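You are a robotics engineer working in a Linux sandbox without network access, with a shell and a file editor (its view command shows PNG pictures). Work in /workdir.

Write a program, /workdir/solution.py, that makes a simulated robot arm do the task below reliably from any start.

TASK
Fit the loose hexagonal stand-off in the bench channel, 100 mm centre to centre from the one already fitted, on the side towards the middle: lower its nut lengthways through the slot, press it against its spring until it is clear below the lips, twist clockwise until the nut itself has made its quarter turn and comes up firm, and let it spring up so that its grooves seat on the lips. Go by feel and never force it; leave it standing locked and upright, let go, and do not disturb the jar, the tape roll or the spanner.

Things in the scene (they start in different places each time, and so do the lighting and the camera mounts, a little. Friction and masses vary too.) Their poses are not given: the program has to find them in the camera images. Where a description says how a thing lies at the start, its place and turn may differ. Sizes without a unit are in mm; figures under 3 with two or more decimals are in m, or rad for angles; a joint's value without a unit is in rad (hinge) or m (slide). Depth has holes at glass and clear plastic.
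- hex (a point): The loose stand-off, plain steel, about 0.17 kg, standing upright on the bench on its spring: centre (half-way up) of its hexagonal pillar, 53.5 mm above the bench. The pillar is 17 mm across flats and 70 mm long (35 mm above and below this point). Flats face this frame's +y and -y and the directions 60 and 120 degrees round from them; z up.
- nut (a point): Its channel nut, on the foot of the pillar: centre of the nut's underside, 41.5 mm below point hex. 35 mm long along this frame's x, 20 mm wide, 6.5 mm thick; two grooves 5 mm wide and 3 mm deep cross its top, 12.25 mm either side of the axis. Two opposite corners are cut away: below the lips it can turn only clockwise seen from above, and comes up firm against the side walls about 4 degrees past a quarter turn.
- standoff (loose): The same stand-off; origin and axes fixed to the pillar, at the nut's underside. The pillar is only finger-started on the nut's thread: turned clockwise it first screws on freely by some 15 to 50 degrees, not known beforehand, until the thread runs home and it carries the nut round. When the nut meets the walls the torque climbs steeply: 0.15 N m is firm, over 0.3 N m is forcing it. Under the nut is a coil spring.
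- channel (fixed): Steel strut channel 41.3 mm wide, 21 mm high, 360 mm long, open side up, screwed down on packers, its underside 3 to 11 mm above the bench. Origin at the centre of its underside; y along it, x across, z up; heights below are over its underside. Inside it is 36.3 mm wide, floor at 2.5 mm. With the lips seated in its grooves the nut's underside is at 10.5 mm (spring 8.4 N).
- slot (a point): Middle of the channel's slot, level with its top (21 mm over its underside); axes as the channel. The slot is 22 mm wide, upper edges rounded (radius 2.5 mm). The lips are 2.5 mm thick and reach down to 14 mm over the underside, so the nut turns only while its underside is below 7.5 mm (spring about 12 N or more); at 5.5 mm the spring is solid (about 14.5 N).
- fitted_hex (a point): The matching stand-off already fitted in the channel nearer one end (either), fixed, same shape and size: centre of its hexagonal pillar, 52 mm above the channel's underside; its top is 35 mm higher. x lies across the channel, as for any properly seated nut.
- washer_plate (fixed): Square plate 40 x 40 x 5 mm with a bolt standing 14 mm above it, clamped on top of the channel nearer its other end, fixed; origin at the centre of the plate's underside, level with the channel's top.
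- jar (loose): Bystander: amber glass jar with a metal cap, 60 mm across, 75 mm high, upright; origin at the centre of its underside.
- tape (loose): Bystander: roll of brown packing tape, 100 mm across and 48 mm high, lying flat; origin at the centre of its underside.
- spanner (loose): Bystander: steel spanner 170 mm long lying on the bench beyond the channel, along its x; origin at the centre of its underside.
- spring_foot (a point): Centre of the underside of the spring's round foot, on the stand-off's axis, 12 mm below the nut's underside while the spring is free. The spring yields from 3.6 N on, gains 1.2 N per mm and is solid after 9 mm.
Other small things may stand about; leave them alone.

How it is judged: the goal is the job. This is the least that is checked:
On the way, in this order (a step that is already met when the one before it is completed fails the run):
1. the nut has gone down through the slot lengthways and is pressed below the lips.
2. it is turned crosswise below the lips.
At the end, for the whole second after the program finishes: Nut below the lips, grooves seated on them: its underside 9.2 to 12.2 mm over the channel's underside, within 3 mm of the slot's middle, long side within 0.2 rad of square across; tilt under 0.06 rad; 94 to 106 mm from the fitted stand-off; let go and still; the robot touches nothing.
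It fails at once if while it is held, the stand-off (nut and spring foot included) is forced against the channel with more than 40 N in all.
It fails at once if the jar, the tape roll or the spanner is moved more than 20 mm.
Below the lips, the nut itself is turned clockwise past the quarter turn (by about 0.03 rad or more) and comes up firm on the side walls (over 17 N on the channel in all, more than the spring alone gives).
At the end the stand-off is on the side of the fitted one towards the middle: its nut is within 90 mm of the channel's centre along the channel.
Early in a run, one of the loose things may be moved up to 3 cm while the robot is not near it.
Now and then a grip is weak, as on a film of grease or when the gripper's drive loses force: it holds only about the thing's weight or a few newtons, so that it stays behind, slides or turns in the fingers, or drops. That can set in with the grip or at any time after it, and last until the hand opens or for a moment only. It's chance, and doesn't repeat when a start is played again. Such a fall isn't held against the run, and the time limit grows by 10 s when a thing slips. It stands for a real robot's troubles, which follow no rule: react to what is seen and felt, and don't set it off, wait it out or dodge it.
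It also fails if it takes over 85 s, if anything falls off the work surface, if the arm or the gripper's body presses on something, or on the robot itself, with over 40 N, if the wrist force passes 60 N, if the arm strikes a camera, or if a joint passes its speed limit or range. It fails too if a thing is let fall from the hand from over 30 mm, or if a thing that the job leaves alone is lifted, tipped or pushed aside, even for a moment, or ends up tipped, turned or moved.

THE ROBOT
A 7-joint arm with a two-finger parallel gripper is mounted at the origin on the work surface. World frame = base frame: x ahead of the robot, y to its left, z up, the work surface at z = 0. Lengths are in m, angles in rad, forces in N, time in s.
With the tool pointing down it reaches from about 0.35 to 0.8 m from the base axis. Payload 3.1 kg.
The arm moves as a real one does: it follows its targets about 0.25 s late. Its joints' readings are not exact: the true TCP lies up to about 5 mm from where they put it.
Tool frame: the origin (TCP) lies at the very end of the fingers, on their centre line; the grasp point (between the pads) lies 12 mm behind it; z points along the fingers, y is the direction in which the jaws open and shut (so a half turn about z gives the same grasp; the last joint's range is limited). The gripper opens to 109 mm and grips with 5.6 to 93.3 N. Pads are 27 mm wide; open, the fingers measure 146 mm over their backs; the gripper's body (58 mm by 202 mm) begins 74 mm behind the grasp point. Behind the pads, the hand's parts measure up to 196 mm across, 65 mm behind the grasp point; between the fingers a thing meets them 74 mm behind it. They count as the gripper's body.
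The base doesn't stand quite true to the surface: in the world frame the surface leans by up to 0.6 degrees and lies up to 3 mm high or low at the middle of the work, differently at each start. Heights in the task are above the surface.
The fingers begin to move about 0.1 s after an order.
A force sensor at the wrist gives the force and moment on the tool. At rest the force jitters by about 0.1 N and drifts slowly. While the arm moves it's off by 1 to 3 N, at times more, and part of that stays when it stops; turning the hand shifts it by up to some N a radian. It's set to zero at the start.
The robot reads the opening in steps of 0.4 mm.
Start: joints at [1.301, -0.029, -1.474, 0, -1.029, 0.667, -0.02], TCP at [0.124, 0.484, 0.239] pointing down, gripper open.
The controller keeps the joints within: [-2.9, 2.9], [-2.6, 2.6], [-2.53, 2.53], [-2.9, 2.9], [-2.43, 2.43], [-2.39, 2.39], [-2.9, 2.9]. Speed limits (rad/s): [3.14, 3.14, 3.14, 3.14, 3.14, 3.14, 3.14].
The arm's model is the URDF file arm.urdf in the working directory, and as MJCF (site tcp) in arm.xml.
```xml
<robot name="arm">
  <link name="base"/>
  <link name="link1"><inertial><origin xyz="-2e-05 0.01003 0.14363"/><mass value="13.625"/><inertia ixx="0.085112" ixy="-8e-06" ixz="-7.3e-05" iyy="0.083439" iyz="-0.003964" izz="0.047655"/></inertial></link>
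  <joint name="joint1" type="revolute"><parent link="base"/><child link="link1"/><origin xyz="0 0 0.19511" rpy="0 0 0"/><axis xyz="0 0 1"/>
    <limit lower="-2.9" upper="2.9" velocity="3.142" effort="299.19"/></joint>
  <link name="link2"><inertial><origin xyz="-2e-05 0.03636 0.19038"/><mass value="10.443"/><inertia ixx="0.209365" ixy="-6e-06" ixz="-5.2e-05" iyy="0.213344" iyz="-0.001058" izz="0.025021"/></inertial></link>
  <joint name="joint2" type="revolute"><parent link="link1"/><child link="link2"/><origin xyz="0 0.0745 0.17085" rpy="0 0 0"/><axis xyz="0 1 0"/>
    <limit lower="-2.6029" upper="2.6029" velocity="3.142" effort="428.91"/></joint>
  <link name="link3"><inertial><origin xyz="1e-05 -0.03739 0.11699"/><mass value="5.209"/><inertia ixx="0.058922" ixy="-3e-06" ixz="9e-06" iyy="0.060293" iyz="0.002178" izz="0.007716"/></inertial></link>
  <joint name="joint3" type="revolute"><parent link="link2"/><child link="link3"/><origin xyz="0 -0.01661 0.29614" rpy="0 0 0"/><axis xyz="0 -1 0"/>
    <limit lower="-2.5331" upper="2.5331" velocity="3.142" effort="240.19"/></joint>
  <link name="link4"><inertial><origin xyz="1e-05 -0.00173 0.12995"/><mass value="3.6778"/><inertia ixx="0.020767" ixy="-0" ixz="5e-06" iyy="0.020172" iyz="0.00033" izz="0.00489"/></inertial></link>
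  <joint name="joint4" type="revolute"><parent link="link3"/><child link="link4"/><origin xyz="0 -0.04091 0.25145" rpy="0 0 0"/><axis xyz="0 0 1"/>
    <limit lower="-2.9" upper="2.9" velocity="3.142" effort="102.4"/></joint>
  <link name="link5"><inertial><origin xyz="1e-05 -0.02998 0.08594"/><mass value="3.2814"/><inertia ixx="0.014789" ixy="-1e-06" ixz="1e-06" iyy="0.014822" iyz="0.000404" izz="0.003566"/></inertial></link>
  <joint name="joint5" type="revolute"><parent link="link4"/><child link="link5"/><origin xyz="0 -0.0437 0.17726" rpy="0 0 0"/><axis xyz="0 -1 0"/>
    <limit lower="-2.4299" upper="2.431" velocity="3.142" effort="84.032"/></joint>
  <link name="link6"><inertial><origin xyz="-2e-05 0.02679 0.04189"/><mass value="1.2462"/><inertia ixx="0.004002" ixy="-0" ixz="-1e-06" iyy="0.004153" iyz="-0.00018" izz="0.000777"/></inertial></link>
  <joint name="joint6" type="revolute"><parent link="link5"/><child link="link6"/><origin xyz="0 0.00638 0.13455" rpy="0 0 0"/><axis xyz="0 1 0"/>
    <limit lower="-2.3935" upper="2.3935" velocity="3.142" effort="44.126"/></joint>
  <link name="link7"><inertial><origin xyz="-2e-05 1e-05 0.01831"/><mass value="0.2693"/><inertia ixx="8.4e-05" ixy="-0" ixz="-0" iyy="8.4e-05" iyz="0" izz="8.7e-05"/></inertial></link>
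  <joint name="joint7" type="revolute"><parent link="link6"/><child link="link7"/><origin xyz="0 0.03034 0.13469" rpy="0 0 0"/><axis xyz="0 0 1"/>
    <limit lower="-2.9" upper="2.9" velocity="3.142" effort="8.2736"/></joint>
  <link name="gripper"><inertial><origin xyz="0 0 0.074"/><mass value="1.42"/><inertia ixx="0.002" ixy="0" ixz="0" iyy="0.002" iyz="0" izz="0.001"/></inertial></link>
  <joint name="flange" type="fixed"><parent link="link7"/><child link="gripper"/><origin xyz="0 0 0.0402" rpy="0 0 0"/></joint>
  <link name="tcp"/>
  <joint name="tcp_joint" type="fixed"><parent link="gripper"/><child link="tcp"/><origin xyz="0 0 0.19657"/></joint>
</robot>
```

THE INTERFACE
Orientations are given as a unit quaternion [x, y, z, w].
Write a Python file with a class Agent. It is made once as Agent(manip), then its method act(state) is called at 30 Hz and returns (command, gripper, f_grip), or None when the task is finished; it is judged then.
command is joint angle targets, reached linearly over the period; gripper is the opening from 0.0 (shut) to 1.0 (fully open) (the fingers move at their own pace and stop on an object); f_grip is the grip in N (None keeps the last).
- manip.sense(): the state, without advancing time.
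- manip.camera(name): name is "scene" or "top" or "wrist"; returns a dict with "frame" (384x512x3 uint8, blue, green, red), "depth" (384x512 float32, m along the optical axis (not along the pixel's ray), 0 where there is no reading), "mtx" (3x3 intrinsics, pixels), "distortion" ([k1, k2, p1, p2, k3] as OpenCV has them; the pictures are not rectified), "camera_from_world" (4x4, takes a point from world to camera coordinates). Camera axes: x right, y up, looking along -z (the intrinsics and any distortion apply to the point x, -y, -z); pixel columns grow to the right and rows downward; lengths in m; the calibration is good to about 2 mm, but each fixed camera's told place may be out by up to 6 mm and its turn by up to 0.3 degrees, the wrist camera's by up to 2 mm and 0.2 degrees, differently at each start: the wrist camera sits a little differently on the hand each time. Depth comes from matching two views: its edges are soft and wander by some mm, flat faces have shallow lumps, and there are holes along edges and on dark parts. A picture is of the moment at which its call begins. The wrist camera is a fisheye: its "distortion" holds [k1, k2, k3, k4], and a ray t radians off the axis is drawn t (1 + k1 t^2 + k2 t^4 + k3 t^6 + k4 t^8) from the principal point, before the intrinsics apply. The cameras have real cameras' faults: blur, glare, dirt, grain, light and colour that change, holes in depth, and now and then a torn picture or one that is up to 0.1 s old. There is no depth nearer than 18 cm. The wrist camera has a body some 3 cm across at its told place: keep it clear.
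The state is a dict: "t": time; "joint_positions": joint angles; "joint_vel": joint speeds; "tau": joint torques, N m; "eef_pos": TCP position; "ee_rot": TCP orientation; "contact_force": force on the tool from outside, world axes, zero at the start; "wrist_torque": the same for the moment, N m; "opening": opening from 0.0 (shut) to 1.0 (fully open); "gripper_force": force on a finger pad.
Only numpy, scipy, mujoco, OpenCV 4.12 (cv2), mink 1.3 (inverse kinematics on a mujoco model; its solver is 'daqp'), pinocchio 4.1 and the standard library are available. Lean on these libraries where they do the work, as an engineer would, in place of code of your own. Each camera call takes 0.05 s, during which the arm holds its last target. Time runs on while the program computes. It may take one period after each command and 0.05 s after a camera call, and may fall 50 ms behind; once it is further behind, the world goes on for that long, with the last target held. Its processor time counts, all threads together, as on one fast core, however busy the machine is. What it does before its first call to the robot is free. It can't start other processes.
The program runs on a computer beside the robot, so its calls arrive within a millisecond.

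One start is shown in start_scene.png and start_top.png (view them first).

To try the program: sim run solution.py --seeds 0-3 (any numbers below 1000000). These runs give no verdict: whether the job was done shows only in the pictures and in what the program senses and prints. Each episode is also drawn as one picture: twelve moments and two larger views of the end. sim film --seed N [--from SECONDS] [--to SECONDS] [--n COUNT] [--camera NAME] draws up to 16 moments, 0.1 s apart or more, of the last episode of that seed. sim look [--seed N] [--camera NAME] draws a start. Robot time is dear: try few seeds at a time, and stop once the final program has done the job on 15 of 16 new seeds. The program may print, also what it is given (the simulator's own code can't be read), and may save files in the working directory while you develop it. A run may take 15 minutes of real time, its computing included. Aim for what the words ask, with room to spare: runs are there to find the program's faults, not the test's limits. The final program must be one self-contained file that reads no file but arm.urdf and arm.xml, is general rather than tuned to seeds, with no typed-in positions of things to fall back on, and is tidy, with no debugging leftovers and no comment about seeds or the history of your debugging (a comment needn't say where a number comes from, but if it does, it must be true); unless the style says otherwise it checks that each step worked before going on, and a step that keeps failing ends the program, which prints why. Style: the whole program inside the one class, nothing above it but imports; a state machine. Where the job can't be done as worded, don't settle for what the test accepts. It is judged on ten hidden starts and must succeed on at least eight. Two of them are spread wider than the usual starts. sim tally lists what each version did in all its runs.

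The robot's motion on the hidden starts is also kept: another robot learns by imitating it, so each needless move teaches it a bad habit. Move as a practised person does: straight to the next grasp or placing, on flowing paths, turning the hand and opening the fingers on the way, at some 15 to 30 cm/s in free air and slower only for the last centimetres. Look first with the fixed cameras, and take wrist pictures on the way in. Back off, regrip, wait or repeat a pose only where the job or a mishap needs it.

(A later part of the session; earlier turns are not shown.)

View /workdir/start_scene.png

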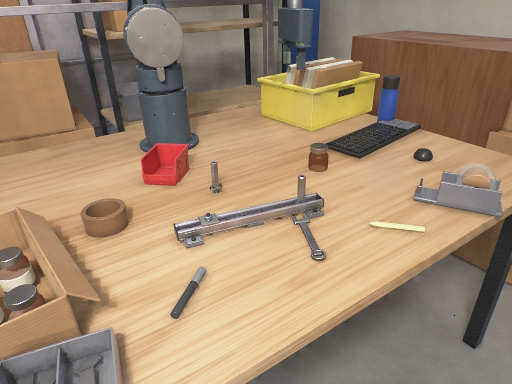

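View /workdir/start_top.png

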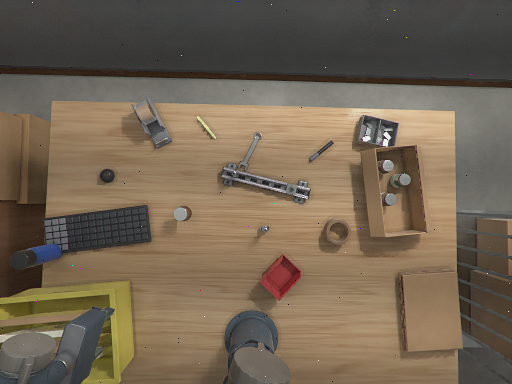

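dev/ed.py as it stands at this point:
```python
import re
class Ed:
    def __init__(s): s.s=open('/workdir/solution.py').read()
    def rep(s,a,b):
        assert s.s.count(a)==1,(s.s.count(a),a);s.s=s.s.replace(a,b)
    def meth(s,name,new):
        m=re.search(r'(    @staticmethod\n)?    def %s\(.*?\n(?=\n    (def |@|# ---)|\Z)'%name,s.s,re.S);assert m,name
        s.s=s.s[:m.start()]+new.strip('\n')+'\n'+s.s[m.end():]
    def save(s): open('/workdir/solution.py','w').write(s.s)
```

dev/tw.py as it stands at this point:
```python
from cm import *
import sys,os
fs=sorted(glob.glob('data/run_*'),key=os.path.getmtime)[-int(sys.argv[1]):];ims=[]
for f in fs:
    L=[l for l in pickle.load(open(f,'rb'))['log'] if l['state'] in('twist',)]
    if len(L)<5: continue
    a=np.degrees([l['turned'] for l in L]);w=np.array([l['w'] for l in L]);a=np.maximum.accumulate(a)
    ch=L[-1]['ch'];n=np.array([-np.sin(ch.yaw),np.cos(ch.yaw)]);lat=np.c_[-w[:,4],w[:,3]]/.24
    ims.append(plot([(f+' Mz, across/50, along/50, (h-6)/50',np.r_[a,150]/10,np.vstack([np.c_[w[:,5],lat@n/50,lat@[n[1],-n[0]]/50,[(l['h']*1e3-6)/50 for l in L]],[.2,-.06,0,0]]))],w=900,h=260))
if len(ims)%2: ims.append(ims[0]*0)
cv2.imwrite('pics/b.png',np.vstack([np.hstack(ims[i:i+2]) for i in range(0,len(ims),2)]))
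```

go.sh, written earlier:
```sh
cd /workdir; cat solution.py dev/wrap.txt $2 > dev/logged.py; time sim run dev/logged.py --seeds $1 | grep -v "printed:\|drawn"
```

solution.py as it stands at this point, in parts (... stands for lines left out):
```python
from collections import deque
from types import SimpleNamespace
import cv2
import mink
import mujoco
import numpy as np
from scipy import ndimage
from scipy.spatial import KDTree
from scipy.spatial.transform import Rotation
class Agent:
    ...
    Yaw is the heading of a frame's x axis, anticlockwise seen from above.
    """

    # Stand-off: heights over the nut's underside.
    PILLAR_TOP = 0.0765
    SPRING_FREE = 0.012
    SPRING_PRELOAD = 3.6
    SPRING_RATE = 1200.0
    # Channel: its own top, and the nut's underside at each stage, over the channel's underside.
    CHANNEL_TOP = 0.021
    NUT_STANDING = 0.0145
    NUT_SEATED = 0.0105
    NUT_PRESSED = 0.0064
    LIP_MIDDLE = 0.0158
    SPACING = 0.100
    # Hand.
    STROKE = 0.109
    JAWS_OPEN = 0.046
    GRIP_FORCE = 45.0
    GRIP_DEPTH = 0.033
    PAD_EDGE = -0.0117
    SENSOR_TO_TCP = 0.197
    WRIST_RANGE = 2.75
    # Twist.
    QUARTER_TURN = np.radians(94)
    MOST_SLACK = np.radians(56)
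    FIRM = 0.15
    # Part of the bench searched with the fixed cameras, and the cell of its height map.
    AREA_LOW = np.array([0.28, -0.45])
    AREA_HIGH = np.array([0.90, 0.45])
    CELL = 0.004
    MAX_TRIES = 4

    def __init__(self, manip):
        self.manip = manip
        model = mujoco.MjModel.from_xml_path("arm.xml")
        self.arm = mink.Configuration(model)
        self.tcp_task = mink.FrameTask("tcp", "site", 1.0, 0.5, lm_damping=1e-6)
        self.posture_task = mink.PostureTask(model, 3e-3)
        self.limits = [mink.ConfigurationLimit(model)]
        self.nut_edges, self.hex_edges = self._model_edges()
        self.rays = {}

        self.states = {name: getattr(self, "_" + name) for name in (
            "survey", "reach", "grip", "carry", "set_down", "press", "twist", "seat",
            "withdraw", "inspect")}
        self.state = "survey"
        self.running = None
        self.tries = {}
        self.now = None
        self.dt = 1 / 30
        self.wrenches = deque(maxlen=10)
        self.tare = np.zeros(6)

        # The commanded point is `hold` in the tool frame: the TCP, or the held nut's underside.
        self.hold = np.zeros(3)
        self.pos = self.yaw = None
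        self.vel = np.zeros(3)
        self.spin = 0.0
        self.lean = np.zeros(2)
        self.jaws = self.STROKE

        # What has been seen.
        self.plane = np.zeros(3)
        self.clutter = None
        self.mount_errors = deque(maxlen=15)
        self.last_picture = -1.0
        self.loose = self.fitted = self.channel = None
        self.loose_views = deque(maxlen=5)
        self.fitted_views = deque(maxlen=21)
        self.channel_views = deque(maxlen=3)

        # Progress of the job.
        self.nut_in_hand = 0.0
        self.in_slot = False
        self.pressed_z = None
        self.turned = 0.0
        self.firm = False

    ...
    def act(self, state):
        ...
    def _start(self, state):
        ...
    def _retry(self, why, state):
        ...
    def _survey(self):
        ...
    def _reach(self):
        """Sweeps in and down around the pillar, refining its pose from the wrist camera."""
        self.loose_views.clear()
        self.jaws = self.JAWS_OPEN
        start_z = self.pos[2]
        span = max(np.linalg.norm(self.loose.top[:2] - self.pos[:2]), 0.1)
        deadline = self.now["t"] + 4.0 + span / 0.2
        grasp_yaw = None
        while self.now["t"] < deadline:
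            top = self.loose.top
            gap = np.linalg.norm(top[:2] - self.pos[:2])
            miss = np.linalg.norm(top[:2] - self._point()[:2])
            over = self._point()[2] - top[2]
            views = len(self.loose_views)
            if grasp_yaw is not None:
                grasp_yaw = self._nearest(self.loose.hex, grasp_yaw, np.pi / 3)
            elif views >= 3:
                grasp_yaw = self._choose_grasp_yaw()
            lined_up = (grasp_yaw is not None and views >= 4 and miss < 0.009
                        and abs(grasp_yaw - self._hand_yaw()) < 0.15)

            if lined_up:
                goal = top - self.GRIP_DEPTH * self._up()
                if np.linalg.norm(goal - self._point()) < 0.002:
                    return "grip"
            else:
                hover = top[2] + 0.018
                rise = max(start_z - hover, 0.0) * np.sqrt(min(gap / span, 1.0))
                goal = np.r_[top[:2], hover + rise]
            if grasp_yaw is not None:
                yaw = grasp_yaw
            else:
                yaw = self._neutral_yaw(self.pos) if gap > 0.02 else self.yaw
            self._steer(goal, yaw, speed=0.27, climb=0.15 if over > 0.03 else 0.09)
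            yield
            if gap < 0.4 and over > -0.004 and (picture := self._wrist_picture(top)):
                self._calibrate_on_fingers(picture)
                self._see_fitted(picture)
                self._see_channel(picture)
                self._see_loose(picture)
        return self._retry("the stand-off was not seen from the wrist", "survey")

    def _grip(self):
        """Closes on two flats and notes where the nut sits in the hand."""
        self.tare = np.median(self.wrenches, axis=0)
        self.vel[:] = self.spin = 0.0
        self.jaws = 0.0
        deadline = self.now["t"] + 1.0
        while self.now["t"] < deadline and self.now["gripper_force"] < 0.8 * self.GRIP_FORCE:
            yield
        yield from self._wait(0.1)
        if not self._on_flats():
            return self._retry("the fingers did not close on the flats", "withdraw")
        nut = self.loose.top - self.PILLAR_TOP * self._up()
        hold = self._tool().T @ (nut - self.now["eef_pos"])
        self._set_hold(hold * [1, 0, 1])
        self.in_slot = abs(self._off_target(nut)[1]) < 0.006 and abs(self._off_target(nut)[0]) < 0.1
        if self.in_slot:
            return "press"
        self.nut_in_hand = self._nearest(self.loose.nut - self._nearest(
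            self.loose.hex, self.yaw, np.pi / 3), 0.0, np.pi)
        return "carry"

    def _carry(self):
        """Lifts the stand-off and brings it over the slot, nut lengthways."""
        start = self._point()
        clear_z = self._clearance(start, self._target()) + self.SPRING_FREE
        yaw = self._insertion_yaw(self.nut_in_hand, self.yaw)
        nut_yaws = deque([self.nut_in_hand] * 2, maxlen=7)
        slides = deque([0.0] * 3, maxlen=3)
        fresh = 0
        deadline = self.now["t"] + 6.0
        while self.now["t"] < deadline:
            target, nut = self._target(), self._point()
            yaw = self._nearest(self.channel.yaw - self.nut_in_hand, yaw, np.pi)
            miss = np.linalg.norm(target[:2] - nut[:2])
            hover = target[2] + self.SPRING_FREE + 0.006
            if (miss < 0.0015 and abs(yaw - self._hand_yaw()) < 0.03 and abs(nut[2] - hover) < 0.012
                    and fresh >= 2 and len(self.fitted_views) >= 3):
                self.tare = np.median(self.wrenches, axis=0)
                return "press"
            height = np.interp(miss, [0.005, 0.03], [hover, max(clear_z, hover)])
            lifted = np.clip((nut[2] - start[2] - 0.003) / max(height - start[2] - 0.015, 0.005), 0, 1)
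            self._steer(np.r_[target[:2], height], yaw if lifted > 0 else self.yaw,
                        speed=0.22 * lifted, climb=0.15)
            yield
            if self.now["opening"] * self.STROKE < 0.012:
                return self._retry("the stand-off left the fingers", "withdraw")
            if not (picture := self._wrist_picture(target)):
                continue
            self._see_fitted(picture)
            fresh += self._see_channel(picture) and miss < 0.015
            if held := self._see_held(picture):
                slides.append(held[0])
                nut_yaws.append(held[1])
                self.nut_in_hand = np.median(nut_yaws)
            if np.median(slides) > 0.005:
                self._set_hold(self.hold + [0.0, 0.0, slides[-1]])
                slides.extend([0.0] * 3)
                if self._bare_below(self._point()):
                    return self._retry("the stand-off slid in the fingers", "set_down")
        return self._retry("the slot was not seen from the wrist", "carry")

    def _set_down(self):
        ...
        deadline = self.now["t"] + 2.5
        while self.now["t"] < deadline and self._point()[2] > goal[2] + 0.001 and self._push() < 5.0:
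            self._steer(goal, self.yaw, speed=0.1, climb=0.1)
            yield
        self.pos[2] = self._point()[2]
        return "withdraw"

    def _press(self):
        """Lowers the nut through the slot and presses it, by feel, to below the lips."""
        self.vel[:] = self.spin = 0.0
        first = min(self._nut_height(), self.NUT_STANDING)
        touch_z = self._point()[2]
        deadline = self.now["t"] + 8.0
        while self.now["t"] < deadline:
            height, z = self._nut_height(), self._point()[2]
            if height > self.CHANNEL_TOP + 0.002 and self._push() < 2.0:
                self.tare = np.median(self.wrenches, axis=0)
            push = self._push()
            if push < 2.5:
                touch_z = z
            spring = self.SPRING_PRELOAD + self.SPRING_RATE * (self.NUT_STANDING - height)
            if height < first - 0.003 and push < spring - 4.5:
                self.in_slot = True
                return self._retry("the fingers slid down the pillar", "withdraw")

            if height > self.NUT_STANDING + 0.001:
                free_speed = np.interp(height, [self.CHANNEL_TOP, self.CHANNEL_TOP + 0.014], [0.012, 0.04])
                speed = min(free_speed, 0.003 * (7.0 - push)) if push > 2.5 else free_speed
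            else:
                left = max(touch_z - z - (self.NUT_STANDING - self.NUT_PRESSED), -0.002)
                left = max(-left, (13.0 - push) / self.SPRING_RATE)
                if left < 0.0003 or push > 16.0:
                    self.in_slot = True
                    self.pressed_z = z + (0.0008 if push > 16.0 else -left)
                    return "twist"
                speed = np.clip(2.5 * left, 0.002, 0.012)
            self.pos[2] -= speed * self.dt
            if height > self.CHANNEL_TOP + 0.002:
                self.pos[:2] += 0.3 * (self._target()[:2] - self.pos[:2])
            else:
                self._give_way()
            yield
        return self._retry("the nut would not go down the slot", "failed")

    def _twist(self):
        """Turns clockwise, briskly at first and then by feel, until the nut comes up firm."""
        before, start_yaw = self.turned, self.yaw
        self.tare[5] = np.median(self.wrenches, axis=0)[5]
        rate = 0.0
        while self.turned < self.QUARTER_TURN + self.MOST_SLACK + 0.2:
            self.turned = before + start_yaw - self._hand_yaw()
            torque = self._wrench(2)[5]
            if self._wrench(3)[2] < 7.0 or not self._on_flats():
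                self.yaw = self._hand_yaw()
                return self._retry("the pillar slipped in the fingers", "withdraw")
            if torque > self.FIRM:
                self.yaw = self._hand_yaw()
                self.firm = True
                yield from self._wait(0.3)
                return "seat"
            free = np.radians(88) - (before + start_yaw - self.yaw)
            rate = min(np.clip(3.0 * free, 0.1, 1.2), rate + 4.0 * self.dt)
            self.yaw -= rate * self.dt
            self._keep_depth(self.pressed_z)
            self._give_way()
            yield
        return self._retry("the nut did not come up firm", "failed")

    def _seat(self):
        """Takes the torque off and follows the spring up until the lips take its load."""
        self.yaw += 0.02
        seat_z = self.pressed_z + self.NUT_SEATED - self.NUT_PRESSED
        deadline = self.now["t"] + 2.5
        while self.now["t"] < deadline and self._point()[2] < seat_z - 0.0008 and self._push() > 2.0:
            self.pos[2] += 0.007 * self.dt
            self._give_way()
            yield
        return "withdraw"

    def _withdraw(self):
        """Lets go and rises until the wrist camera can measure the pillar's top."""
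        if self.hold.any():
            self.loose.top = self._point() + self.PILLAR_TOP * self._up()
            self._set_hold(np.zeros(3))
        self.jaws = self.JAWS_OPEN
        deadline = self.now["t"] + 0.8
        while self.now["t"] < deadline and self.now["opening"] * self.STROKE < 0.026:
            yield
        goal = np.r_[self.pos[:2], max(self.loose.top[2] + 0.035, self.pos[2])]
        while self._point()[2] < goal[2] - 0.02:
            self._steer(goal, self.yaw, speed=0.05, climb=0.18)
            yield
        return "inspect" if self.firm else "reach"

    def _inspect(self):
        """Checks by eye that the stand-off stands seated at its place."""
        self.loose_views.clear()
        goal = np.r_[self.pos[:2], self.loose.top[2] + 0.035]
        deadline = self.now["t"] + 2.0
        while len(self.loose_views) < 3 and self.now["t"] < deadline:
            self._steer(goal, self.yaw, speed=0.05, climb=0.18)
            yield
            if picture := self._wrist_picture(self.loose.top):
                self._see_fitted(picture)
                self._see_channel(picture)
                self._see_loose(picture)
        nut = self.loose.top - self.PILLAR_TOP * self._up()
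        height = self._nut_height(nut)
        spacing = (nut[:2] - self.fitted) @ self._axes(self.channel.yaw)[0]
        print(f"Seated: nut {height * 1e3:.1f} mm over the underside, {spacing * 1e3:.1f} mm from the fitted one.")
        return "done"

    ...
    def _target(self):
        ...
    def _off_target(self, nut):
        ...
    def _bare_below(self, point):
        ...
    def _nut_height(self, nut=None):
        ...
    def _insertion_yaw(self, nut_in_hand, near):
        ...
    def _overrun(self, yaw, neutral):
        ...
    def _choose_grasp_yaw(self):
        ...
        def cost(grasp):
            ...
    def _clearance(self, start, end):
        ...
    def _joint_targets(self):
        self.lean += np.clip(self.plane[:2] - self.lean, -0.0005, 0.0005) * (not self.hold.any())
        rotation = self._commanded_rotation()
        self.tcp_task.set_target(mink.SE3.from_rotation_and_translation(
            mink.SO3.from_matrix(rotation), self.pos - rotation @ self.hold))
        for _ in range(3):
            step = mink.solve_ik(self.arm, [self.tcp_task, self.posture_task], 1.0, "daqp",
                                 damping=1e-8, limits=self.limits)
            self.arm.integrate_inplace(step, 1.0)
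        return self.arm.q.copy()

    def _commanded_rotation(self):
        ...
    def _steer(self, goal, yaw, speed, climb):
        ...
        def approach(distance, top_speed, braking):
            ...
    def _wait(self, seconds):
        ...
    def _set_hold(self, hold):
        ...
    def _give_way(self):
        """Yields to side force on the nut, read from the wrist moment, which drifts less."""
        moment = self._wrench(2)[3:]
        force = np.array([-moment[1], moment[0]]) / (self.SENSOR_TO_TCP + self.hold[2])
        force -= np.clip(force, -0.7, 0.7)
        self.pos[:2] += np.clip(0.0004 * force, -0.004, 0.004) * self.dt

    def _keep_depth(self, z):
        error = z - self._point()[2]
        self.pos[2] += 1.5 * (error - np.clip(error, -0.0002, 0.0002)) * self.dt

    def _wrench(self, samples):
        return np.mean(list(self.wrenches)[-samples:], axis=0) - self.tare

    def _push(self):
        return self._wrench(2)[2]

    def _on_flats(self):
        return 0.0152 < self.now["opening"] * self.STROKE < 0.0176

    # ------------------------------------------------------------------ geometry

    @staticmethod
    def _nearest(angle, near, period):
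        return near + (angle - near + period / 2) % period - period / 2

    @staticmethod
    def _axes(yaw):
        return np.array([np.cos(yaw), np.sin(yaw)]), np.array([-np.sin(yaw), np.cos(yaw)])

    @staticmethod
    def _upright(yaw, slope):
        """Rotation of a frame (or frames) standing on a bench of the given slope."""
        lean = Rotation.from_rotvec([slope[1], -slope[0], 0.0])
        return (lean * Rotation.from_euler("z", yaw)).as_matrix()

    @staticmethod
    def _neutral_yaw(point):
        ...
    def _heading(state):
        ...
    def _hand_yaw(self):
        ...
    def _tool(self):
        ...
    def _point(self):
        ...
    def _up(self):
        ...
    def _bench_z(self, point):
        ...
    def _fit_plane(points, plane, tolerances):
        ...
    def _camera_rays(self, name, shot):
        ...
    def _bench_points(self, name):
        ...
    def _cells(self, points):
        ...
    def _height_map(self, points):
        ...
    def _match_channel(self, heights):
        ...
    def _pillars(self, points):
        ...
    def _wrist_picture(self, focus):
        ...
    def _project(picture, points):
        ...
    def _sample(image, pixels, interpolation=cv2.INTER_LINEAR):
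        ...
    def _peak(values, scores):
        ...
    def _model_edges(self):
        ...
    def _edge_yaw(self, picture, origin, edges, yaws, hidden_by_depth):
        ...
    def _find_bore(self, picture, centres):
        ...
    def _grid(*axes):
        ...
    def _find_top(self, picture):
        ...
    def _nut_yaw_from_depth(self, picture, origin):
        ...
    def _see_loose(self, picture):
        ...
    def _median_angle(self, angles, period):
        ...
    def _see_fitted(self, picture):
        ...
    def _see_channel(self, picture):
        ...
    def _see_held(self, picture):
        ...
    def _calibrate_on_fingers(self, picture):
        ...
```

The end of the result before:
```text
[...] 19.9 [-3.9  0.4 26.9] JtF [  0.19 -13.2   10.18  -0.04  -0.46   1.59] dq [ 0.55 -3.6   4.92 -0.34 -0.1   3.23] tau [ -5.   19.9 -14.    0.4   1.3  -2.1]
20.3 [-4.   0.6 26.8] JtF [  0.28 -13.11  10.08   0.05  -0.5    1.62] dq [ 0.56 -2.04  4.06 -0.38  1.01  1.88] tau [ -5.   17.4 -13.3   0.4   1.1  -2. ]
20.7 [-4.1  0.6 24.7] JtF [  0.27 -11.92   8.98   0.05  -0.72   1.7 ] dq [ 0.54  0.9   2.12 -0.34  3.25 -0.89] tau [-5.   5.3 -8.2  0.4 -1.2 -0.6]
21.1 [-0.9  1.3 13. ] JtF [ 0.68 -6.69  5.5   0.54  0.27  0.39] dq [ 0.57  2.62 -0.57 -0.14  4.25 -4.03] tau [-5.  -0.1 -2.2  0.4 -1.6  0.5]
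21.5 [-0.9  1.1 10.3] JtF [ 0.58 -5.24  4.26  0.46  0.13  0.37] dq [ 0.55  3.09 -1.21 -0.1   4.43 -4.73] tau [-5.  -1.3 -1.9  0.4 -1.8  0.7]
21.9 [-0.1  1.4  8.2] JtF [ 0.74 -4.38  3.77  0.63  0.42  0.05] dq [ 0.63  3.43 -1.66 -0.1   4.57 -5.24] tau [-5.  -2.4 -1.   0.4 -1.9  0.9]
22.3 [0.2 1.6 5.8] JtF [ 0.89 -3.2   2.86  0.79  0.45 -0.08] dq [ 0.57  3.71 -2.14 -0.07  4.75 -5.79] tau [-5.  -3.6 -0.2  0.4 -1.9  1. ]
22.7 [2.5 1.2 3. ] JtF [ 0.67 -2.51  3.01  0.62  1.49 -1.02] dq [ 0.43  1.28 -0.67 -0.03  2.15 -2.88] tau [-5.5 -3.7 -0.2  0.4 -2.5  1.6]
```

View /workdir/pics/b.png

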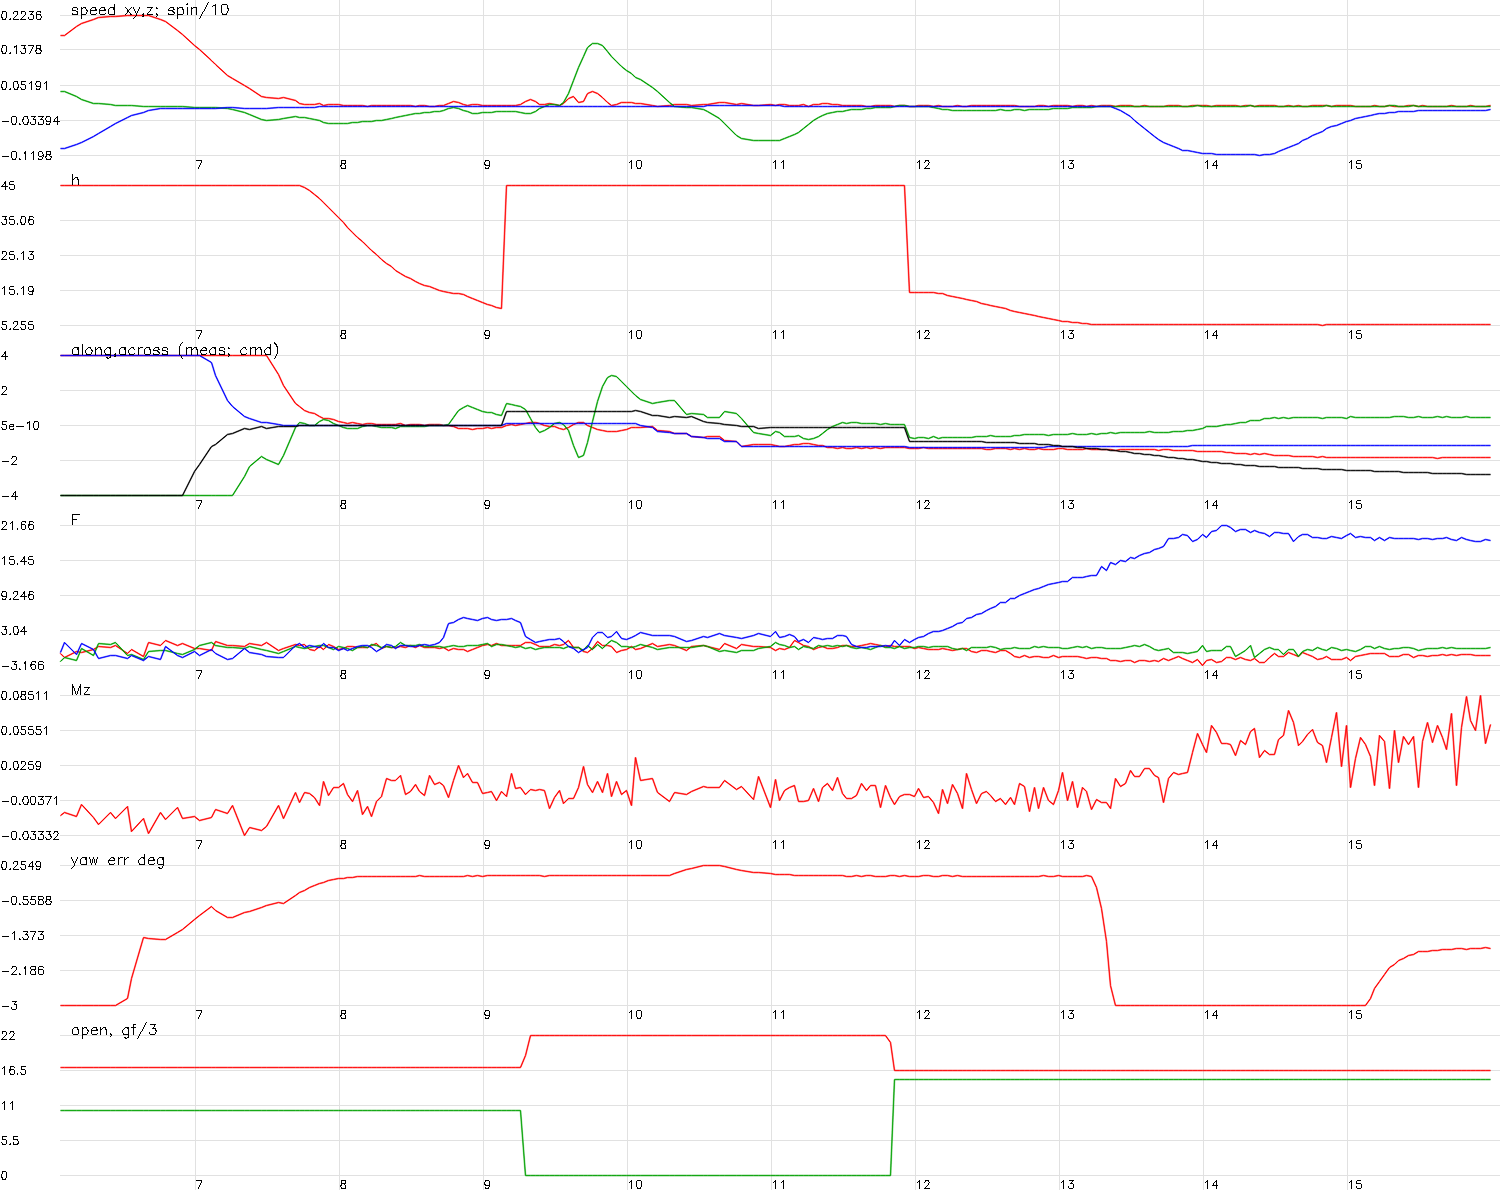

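```bash
cd /workdir; cat > dev/e2.py <<'E'
from ed import *
e=Ed()
e.rep('''    SPRING_RATE = 1200.0
''','''    SPRING_RATE = 1200.0
    WEIGHT = 1.7
''')
e.rep('''    WRIST_RANGE = 2.75
''','''    WRIST_RANGE = 2.75
    # Arm: how late it follows, and how far it gives outwards per newton pushed down.
    LAG = 0.27
    GIVE = 0.0002
''')
e.rep('''    FIRM = 0.15
''','''    LEAST_TURN = np.radians(96)
    FIRM = 0.165
    STALL = 0.20
''')
e.rep('''        self.lean = np.zeros(2)
''','''        self.lean = np.zeros(2)
        self.load = 0.0
''')
e.rep('''        if self.in_slot:
            return "press"
''','''        if self.in_slot:
            self.tare[2] -= self.WEIGHT
            return "press"
''')
e.meth('_press','''
    def _press(self):
        """Lowers the nut through the slot and presses it, by feel, to below the lips."""
        self.vel[:] = self.spin = 0.0
        first = min(self._nut_height(), self.NUT_STANDING)
        touch_z = self._point()[2]
        caught = 0.0
        deadline = self.now["t"] + 8.0
        while self.now["t"] < deadline and caught < 2.5:
            height, z = self._nut_height(), self._point()[2]
            above = height > self.CHANNEL_TOP + 0.002
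            if above and self._push() < 2.0:
                self.tare = np.median(self.wrenches, axis=0)
            push = self._push()
            if push < 2.5:
                touch_z = z
            spring = self.SPRING_PRELOAD + self.SPRING_RATE * (self.NUT_STANDING - height)
            if self._hand_empty():
                return self._retry("the stand-off left the fingers", "withdraw")
            if height < first - 0.003 and push < spring - 4.5:
                return self._retry("the fingers slid down the pillar", "withdraw")

            if height > self.NUT_STANDING + 0.001:
                # Any force here is the nut catching on a lip: lean lightly and let it find its way.
                speed = np.interp(height - self.CHANNEL_TOP, [0.0, 0.014], [0.012, 0.04])
                if push > 2.5:
                    speed = min(speed, 0.003 * (6.0 - push))
                    caught += self.dt
                    torque = self._wrench(3)[5]
                    self.yaw += 2.5 * (torque - np.clip(torque, -0.015, 0.015)) * self.dt
            else:
                # Deep enough only when the spring's travel and its force both say so.
                left = max(first - self.NUT_PRESSED - (touch_z - z), (13.0 - push) / self.SPRING_RATE)
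                solid = push > 15.5
                if left < 0.0003 or solid:
                    self.pressed_z = z + (0.0007 if solid else -max(left, 0.0))
                    return "twist"
                speed = np.clip(2.5 * left, 0.002, 0.012 if push < 12.0 else 0.003)
            self.pos[2] -= speed * self.dt
            if above and push < 2.5:
                self.pos[:2] += 0.3 * (self._target()[:2] - self.pos[:2])
            else:
                self._keep_centred()
            yield
        self.load = 0.0
        return self._retry("the nut would not go down the slot", "carry")
''')
e.meth('_twist','''
    def _twist(self):
        """Turns clockwise, briskly at first and then by feel, until the nut comes up firm.

        A nut that meets one wall first resists a little and then turns on, so firm means that
        the turn has stalled under the torque.
        """
        before, start_yaw = self.turned, self._hand_yaw()
        self.tare[5] = np.median(self.wrenches, axis=0)[5]
        recent = deque(maxlen=9)
        rate = 0.0
        deadline = self.now["t"] + 20.0
        while self.now["t"] < deadline and self.turned < self.QUARTER_TURN + self.MOST_SLACK + 0.1:
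            hand_yaw = self._hand_yaw()
            self.turned = before + start_yaw - hand_yaw
            recent.append(hand_yaw)
            if self._wrench(3)[2] < 7.0 or not self._on_flats():
                self.yaw = hand_yaw
                return self._retry("the pillar slipped in the fingers", "withdraw")
            if self._wrench(len(recent))[5] > self.FIRM and np.ptp(recent) < np.radians(0.3):
                if self.turned < self.QUARTER_TURN - 0.1:
                    break
                self.firm = True
                return "seat"
            by_feel = min(1.1 * (self.STALL - self._wrench(2)[5]), 0.18)
            brisk = min(2.5 * (self.LEAST_TURN - self.turned), 1.3)
            rate = min(max(by_feel, brisk) if self._wrench(2)[5] < 0.14 else by_feel, rate + 5.0 * self.dt)
            self.yaw = hand_yaw - rate * self.LAG
            self._keep_pressed()
            self._keep_centred()
            yield
        self.yaw = self._hand_yaw()
        return self._retry("the nut did not come up firm at its quarter turn", "withdraw")
''')
e.meth('_seat','''
    def _seat(self):
        """Takes the torque off and follows the spring up until the lips take its load."""
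        self.yaw = self._hand_yaw() + 0.03
        seat_z = self.pressed_z + self.NUT_SEATED - self.NUT_PRESSED
        deadline = self.now["t"] + 2.5
        while self.now["t"] < deadline and self._point()[2] < seat_z - 0.0008 and self._push() > 2.0:
            self.pos[2] += 0.007 * self.dt
            self._keep_centred()
            yield
        return "withdraw"
''')
e.rep('''        self.jaws = self.JAWS_OPEN
        deadline = self.now["t"] + 0.8
''','''        self.jaws, self.load = self.JAWS_OPEN, 0.0
        deadline = self.now["t"] + 0.8
''')
e.rep('''            if self.now["opening"] * self.STROKE < 0.012:
''','''            if self._hand_empty():
''')
e.rep('''        self.tcp_task.set_target(mink.SE3.from_rotation_and_translation(
            mink.SO3.from_matrix(rotation), self.pos - rotation @ self.hold))
''','''        tcp = self.pos - rotation @ self.hold
        tcp[:2] *= 1 - self.GIVE * self.load / np.linalg.norm(tcp[:2])
        self.tcp_task.set_target(mink.SE3.from_rotation_and_translation(mink.SO3.from_matrix(rotation), tcp))
''')
e.meth('_give_way','''
    def _keep_centred(self):
        """Holds the nut's place along the channel and yields to side force across it."""
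        along, across = self._axes(self.channel.yaw)
        wrench = self._wrench(2)
        self.load += 0.3 * (np.clip(wrench[2], 0.0, 14.0) - self.load)
        # Side force is read from the wrist moment, which drifts less than the force does.
        side = np.array([-wrench[4], wrench[3]]) @ across / (self.SENSOR_TO_TCP + self.hold[2])
        self.pos[:2] += across * np.clip(0.0012 * self._beyond(side, 0.4), -0.005, 0.005) * self.dt
        astray = self._beyond(self._off_target(self._point())[0], 0.0006)
        self.pos[:2] -= along * np.clip(astray, -0.006, 0.006) * self.dt
''')
e.meth('_keep_depth','''
    def _keep_pressed(self):
        """Holds the nut's depth, and eases off if the spring feels solid."""
        error = self.pressed_z - self._point()[2]
        solid = max(self._wrench(4)[2] - 15.0, 0.0) if error > -0.0005 else 0.0
        self.pos[2] += (1.5 * self._beyond(error, 0.0002) + 0.0005 * solid) * self.dt
''')
e.rep("2.5 * (torque - np.clip(torque, -0.015, 0.015)) * self.dt","2.5 * self._beyond(self._wrench(3)[5], 0.015) * self.dt")
e.rep("                    torque = self._wrench(3)[5]\n","")
e.rep('''    def _on_flats(self):''','''    def _hand_empty(self):
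        return self.now["opening"] * self.STROKE < 0.012

    def _on_flats(self):''')
e.rep('''    @staticmethod
    def _axes(''','''    @staticmethod
    def _beyond(value, dead_band):
        return value - np.clip(value, -dead_band, dead_band)

    @staticmethod
    def _axes(''')
e.save()
E
cd dev; python e2.py; cd ..; bash dev/go.sh 3-6;  bash dev/go.sh 10-13; python dev/tw.py 8
```

View /workdir/pics/b.png

```text
seed 3: ran (17.8 s, 0.15 s of it while the program computed)
  peaks (forces smoothed over 0.04 s; joint_speed as a share of its limit): {'wrist_N': 12.41, 'joint_speed': 0.41}
    Seated: nut 10.1 mm over the underside, 99.9 mm from the fitted one.
    5342_938  survey@0.0 reach@0.3 grip@4.4 carry@4.8 press@6.9 twist@8.8 seat@14.2 withdraw@15.3 inspect@16.2 done@16.4 | pics 47 | Mz 0.197 lat 2.3 Fz 14.9 turned 119 nih 71
seed 4: ran (16.81 s, 0.21 s of it while the program computed)
  peaks (forces smoothed over 0.04 s; joint_speed as a share of its limit): {'wrist_N': 11.91, 'joint_speed': 0.41}
    Seated: nut 10.6 mm over the underside, 99.8 mm from the fitted one.
    5302_862  survey@0.0 reach@0.3 grip@4.6 carry@5.0 press@6.8 twist@8.6 seat@13.2 withdraw@14.3 inspect@15.1 done@15.4 | pics 44 | Mz 0.205 lat 2.7 Fz 15.3 turned 117 nih 76
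seed 5: ran (17.23 s, 0.23 s of it while the program computed)
  peaks (forces smoothed over 0.04 s; joint_speed as a share of its limit): {'wrist_N': 12.42, 'joint_speed': 0.43}
    Seated: nut 11.0 mm over the underside, 99.2 mm from the fitted one.
    5321_985  survey@0.0 reach@0.3 grip@4.6 carry@5.0 press@7.4 twist@9.4 seat@13.7 withdraw@14.7 inspect@15.5 done@15.8 | pics 48 | Mz 0.208 lat 2.0 Fz 15.6 turned 113 nih -42
seed 6: ran (17.98 s, 0.15 s of it while the program computed)
  peaks (forces smoothed over 0.04 s; joint_speed as a share of its limit): {'wrist_N': 12.95, 'joint_speed': 0.49}
    Seated: nut 10.4 mm over the underside, 100.1 mm from the fitted one.
    5678_809  survey@0.0 reach@0.3 grip@4.9 carry@5.3 press@7.7 twist@9.7 seat@14.5 withdraw@15.5 inspect@16.4 done@16.6 | pics 50 | Mz 0.199 lat 2.5 Fz 15.6 turned 117 nih 74
4 run
seed 10: ran (18.13 s, 0.18 s of it while the program computed)
  peaks (forces smoothed over 0.04 s; joint_speed as a share of its limit): {'wrist_N': 13.04, 'joint_speed': 0.41}
    Seated: nut 10.6 mm over the underside, 99.8 mm from the fitted one.
    5672_827  survey@0.0 reach@0.3 grip@4.2 carry@4.6 press@6.5 twist@8.5 seat@14.6 withdraw@15.6 inspect@16.5 done@16.7 | pics 43 | Mz 0.199 lat 2.2 Fz 15.7 turned 126 nih 4
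seed 11: ran (17.92 s, 0.12 s of it while the program computed)
  peaks (forces smoothed over 0.04 s; joint_speed as a share of its limit): {'wrist_N': 11.83, 'joint_speed': 0.43}
    Seated: nut 10.7 mm over the underside, 99.7 mm from the fitted one.
    5241_931  survey@0.0 reach@0.3 grip@4.8 carry@5.2 press@6.9 twist@8.9 seat@14.5 withdraw@15.4 inspect@16.3 done@16.6 | pics 46 | Mz 0.199 lat 3.9 Fz 15.4 turned 120 nih 12
seed 12: ran (21.27 s, 0.13 s of it while the program computed)
  peaks (forces smoothed over 0.04 s; joint_speed as a share of its limit): {'wrist_N': 12.49, 'joint_speed': 0.48}
    8.8 s: the fingers slid down the pillar; trying again.
    Seated: nut 11.0 mm over the underside, 99.2 mm from the fitted one.
    5335_1096  survey@0.0 reach@0.3 grip@4.7 carry@5.1 press@7.4 withdraw@8.8 reach@9.8 grip@11.2 press@11.7 twist@12.9 seat@17.7 withdraw@18.8 inspect@19.6 done@19.9 | pics 56 | Mz 0.211 lat 2.0 Fz 16.4 turned 118 nih -47
seed 13: ran (19.4 s, 0.13 s of it while the program computed)
  peaks (forces smoothed over 0.04 s; joint_speed as a share of its limit): {'wrist_N': 12.16, 'joint_speed': 0.45}
    Seated: nut 10.6 mm over the underside, 100.0 mm from the fitted one.
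    5634_909  survey@0.0 reach@0.3 grip@4.6 carry@5.0 press@7.8 twist@9.8 seat@15.9 withdraw@16.9 inspect@17.8 done@18.1 | pics 52 | Mz 0.202 lat 1.9 Fz 16.2 turned 126 nih -55
4 run

real	0m35.691s
user	0m0.028s
sys	0m0.004s

real	0m45.105s
user	0m0.025s
sys	0m0.008s
```

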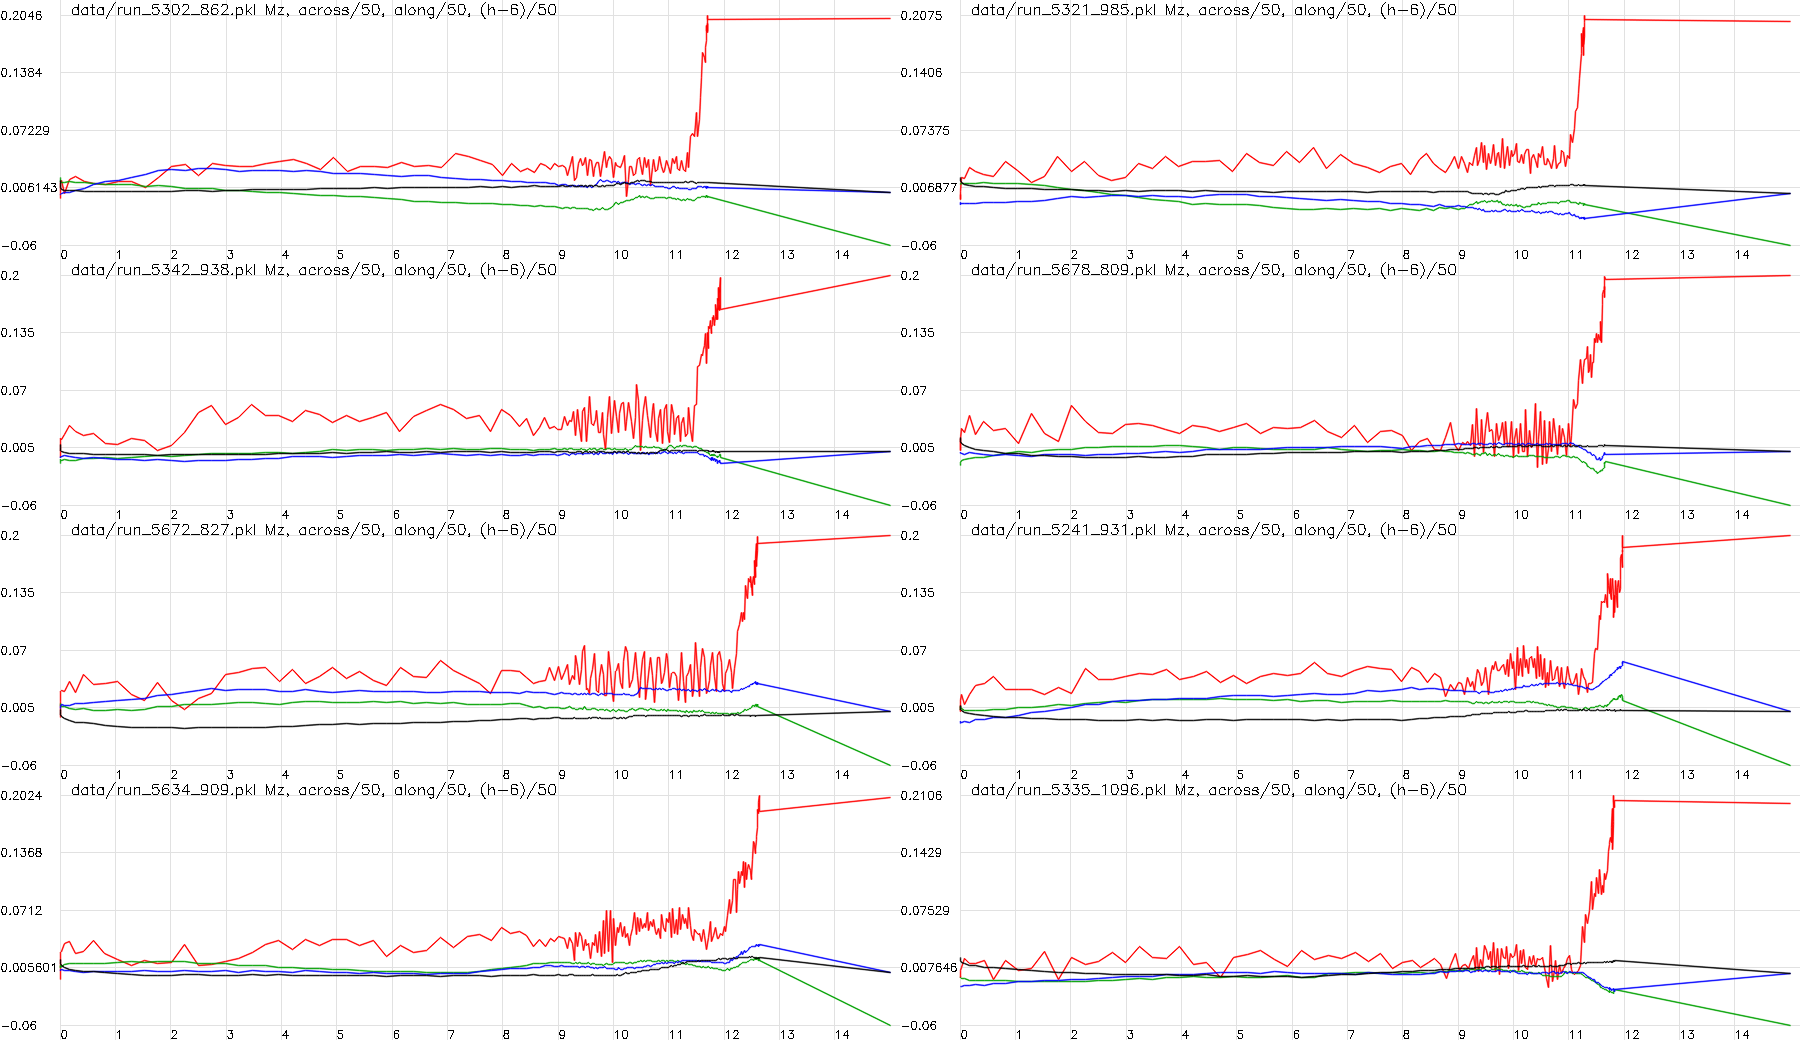

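```bash
cd /workdir; cat > dev/e3.py <<'E'
from ed import *
e=Ed()
e.rep('''        nut = self.loose.top - self.PILLAR_TOP * self._up()
        height = self._nut_height(nut)
        spacing = (nut[:2] - self.fitted) @ self._axes(self.channel.yaw)[0]
        print(f"Seated: nut {height * 1e3:.1f} mm over the underside, {spacing * 1e3:.1f} mm from the fitted one.")
        return "done"
''','''        if len(self.loose_views) < 3:
            return self._retry("the stand-off was not seen after letting go", "inspect")
        nut = self.loose.top - self.PILLAR_TOP * self._up()
        height, (along, across) = self._nut_height(nut), self._off_target(nut)
        if abs(height - self.NUT_SEATED) > 0.0016 or abs(along) > 0.005 or abs(across) > 0.004:
            self.firm = False
            return self._retry("the nut is not seated at its place", "reach")
        print(f"Seated: nut {height * 1e3:.1f} mm over the channel's underside, "
              f"{(self.SPACING + along) * 1e3:.1f} mm from the fitted one, {across * 1e3:.1f} mm off centre.")
        return "done"
''')
e.save()
E
cd dev; python e3.py; cd ..; cat > dev/drop.txt <<'E'


_Logged = Agent
class Agent(_Logged):
    t0=None
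    def act(s, st):
        r=super().act(st)
        if r is None: return r
        key='%d'%(np.linalg.inv(s.pics[0][3]['camera_from_world'])[0,3]*1e4).round()
        state,T,D={'5342':('carry',0.0,0.5),'5302':('carry',0.55,0.4),'5321':('carry',1.0,0.4),'5678':('carry',1.3,0.4),'5672':('twist',1.2,.3),'5241':('twist',2.4,.3),'5335':('carry',.8,.4),'5634':('carry',1.9,.4)}[key]
        if s.state==state and s.t0 is None: s.t0=st['t']
        if s.t0 is not None and T<=st['t']-s.t0<T+D and r[1]==0: r=(r[0],0.0178/0.109,r[2])
        return r
E
bash dev/go.sh 3-6 dev/drop.txt; bash dev/go.sh 10-13 dev/drop.txt; ls -t pics | head -8
```

```text
seed 3: ran (20.98 s, 0.2 s of it while the program computed)
  peaks (forces smoothed over 0.04 s; joint_speed as a share of its limit): {'wrist_N': 12.55, 'joint_speed': 0.43}
    5.2 s: the stand-off slid in the fingers; trying again.
    Seated: nut 10.1 mm over the channel's underside, 99.9 mm from the fitted one, -0.6 mm off centre.
    5342_938  survey@0.0 reach@0.3 grip@4.3 carry@4.7 withdraw@5.2 reach@6.0 grip@7.8 carry@8.2 press@10.4 twist@12.3 seat@17.4 withdraw@18.5 inspect@19.3 done@19.6 | pics 63 | Mz 0.197 lat 2.0 Fz 15.6 turned 120 nih 11
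seed 4: ran (26.34 s, 0.33 s of it while the program computed)
  peaks (forces smoothed over 0.04 s; joint_speed as a share of its limit): {'wrist_N': 12.0, 'joint_speed': 0.41}
    6.3 s: the stand-off left the fingers; trying again.
    11.8 s: the stand-off was not seen from the wrist; trying again.
    Seated: nut 10.8 mm over the channel's underside, 99.9 mm from the fitted one, 0.2 mm off centre.
    5302_862  survey@0.0 reach@0.3 grip@4.7 carry@5.1 withdraw@6.3 reach@7.3 survey@11.8 reach@12.1 grip@14.2 carry@14.6 press@16.5 twist@18.3 seat@22.7 withdraw@23.8 inspect@24.6 done@24.9 | pics 111 | Mz 0.202 lat 2.1 Fz 14.3 turned 114 nih 79
seed 5: ran (14.45 s, 0.63 s of it while the program computed)
  peaks (forces smoothed over 0.04 s; joint_speed as a share of its limit): {'wrist_N': 3.8, 'joint_speed': 0.42}
    6.7 s: the stand-off left the fingers; trying again.
    12.1 s: the stand-off was not seen from the wrist; trying again.
    12.4 s: the channel and both stand-offs were not found; trying again.
    12.6 s: the channel and both stand-offs were not found; trying again.
    12.8 s: the channel and both stand-offs were not found; trying again.
    Giving up at 13.1 s: the channel and both stand-offs were not found, 4 times.
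    5321_985  survey@0.0 reach@0.3 grip@4.6 carry@5.0 withdraw@6.7 reach@7.6 survey@12.1 failed@13.1 | pics 85 | Mz 0.000 lat 0.0 Fz 0.0 turned 0 nih -43
seed 6: ran (14.84 s, 0.54 s of it while the program computed)
  peaks (forces smoothed over 0.04 s; joint_speed as a share of its limit): {'wrist_N': 3.1, 'joint_speed': 0.48}
    7.2 s: the stand-off left the fingers; trying again.
    12.6 s: the stand-off was not seen from the wrist; trying again.
    12.8 s: the channel and both stand-offs were not found; trying again.
    13.1 s: the channel and both stand-offs were not found; trying again.
    13.3 s: the channel and both stand-offs were not found; trying again.
    Giving up at 13.5 s: the channel and both stand-offs were not found, 4 times.
    5678_809  survey@0.0 reach@0.3 grip@4.8 carry@5.2 withdraw@7.2 reach@8.1 survey@12.6 failed@13.5 | pics 90 | Mz 0.000 lat 0.0 Fz 0.0 turned 0 nih 75
4 run
seed 10: ran (25.87 s, 0.14 s of it while the program computed)
  peaks (forces smoothed over 0.04 s; joint_speed as a share of its limit): {'wrist_N': 14.32, 'joint_speed': 0.41}
    5.1 s: the stand-off slid in the fingers; trying again.
    14.3 s: the pillar slipped in the fingers; trying again.
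    Seated: nut 10.6 mm over the channel's underside, 100.2 mm from the fitted one, 0.9 mm off centre.
    5672_827  survey@0.0 reach@0.3 grip@4.2 carry@4.6 set_down@5.1 withdraw@6.3 reach@7.1 grip@8.6 carry@9.0 press@10.9 twist@12.9 withdraw@14.3 reach@15.2 grip@16.7 press@17.1 twist@17.6 seat@22.4 withdraw@23.4 inspect@24.3 done@24.5 | pics 64 | Mz 0.196 lat 1.9 Fz 17.8 turned 129 nih 5
seed 11: ran (20.5 s, 0.18 s of it while the program computed)
  peaks (forces smoothed over 0.04 s; joint_speed as a share of its limit): {'wrist_N': 14.92, 'joint_speed': 0.44}
    11.2 s: the pillar slipped in the fingers; trying again.
    Seated: nut 10.8 mm over the channel's underside, 98.2 mm from the fitted one, 0.8 mm off centre.
    5241_931  survey@0.0 reach@0.3 grip@4.5 carry@4.9 press@6.7 twist@8.6 withdraw@11.2 reach@12.0 grip@13.5 press@13.9 twist@14.4 seat@17.0 withdraw@18.0 inspect@18.8 done@19.1 | pics 51 | Mz 0.200 lat 2.8 Fz 18.0 turned 121 nih 12
seed 12: ran (15.03 s, 0.65 s of it while the program computed)
  peaks (forces smoothed over 0.04 s; joint_speed as a share of its limit): {'wrist_N': 4.36, 'joint_speed': 0.48}
    6.3 s: the stand-off slid in the fingers; trying again.
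    12.7 s: the stand-off was not seen from the wrist; trying again.
    12.9 s: the channel and both stand-offs were not found; trying again.
    13.2 s: the channel and both stand-offs were not found; trying again.
    13.4 s: the channel and both stand-offs were not found; trying again.
    Giving up at 13.7 s: the channel and both stand-offs were not found, 4 times.
    5335_1096  survey@0.0 reach@0.3 grip@4.7 carry@5.1 set_down@6.3 withdraw@7.3 reach@8.1 survey@12.7 failed@13.7 | pics 83 | Mz 0.000 lat 0.0 Fz 0.0 turned 0 nih -43
seed 13: ran (22.2 s, 0.13 s of it while the program computed)
  peaks (forces smoothed over 0.04 s; joint_speed as a share of its limit): {'wrist_N': 10.02, 'joint_speed': 0.45}
    10.8 s: the nut would not go down the slot; trying again.
    14.2 s: the nut would not go down the slot; trying again.
    17.6 s: the nut would not go down the slot; trying again.
    Giving up at 20.9 s: the nut would not go down the slot, 4 times.
    5634_909  survey@0.0 reach@0.3 grip@4.6 carry@5.0 press@7.8 carry@10.8 press@11.1 carry@14.2 press@14.5 carry@17.6 press@17.8 failed@20.9 | pics 58 | Mz 0.000 lat 2.5 Fz 11.9 turned 0 nih -53
4 run
film_41_13.png
film_41_12.png
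film_41_11.png
film_41_10.png
film_37_6.png
film_37_5.png
film_37_4.png
film_37_3.png

real	0m55.938s
user	0m0.025s
sys	0m0.004s

real	0m44.721s
user	0m0.028s
sys	0m0.004s
```

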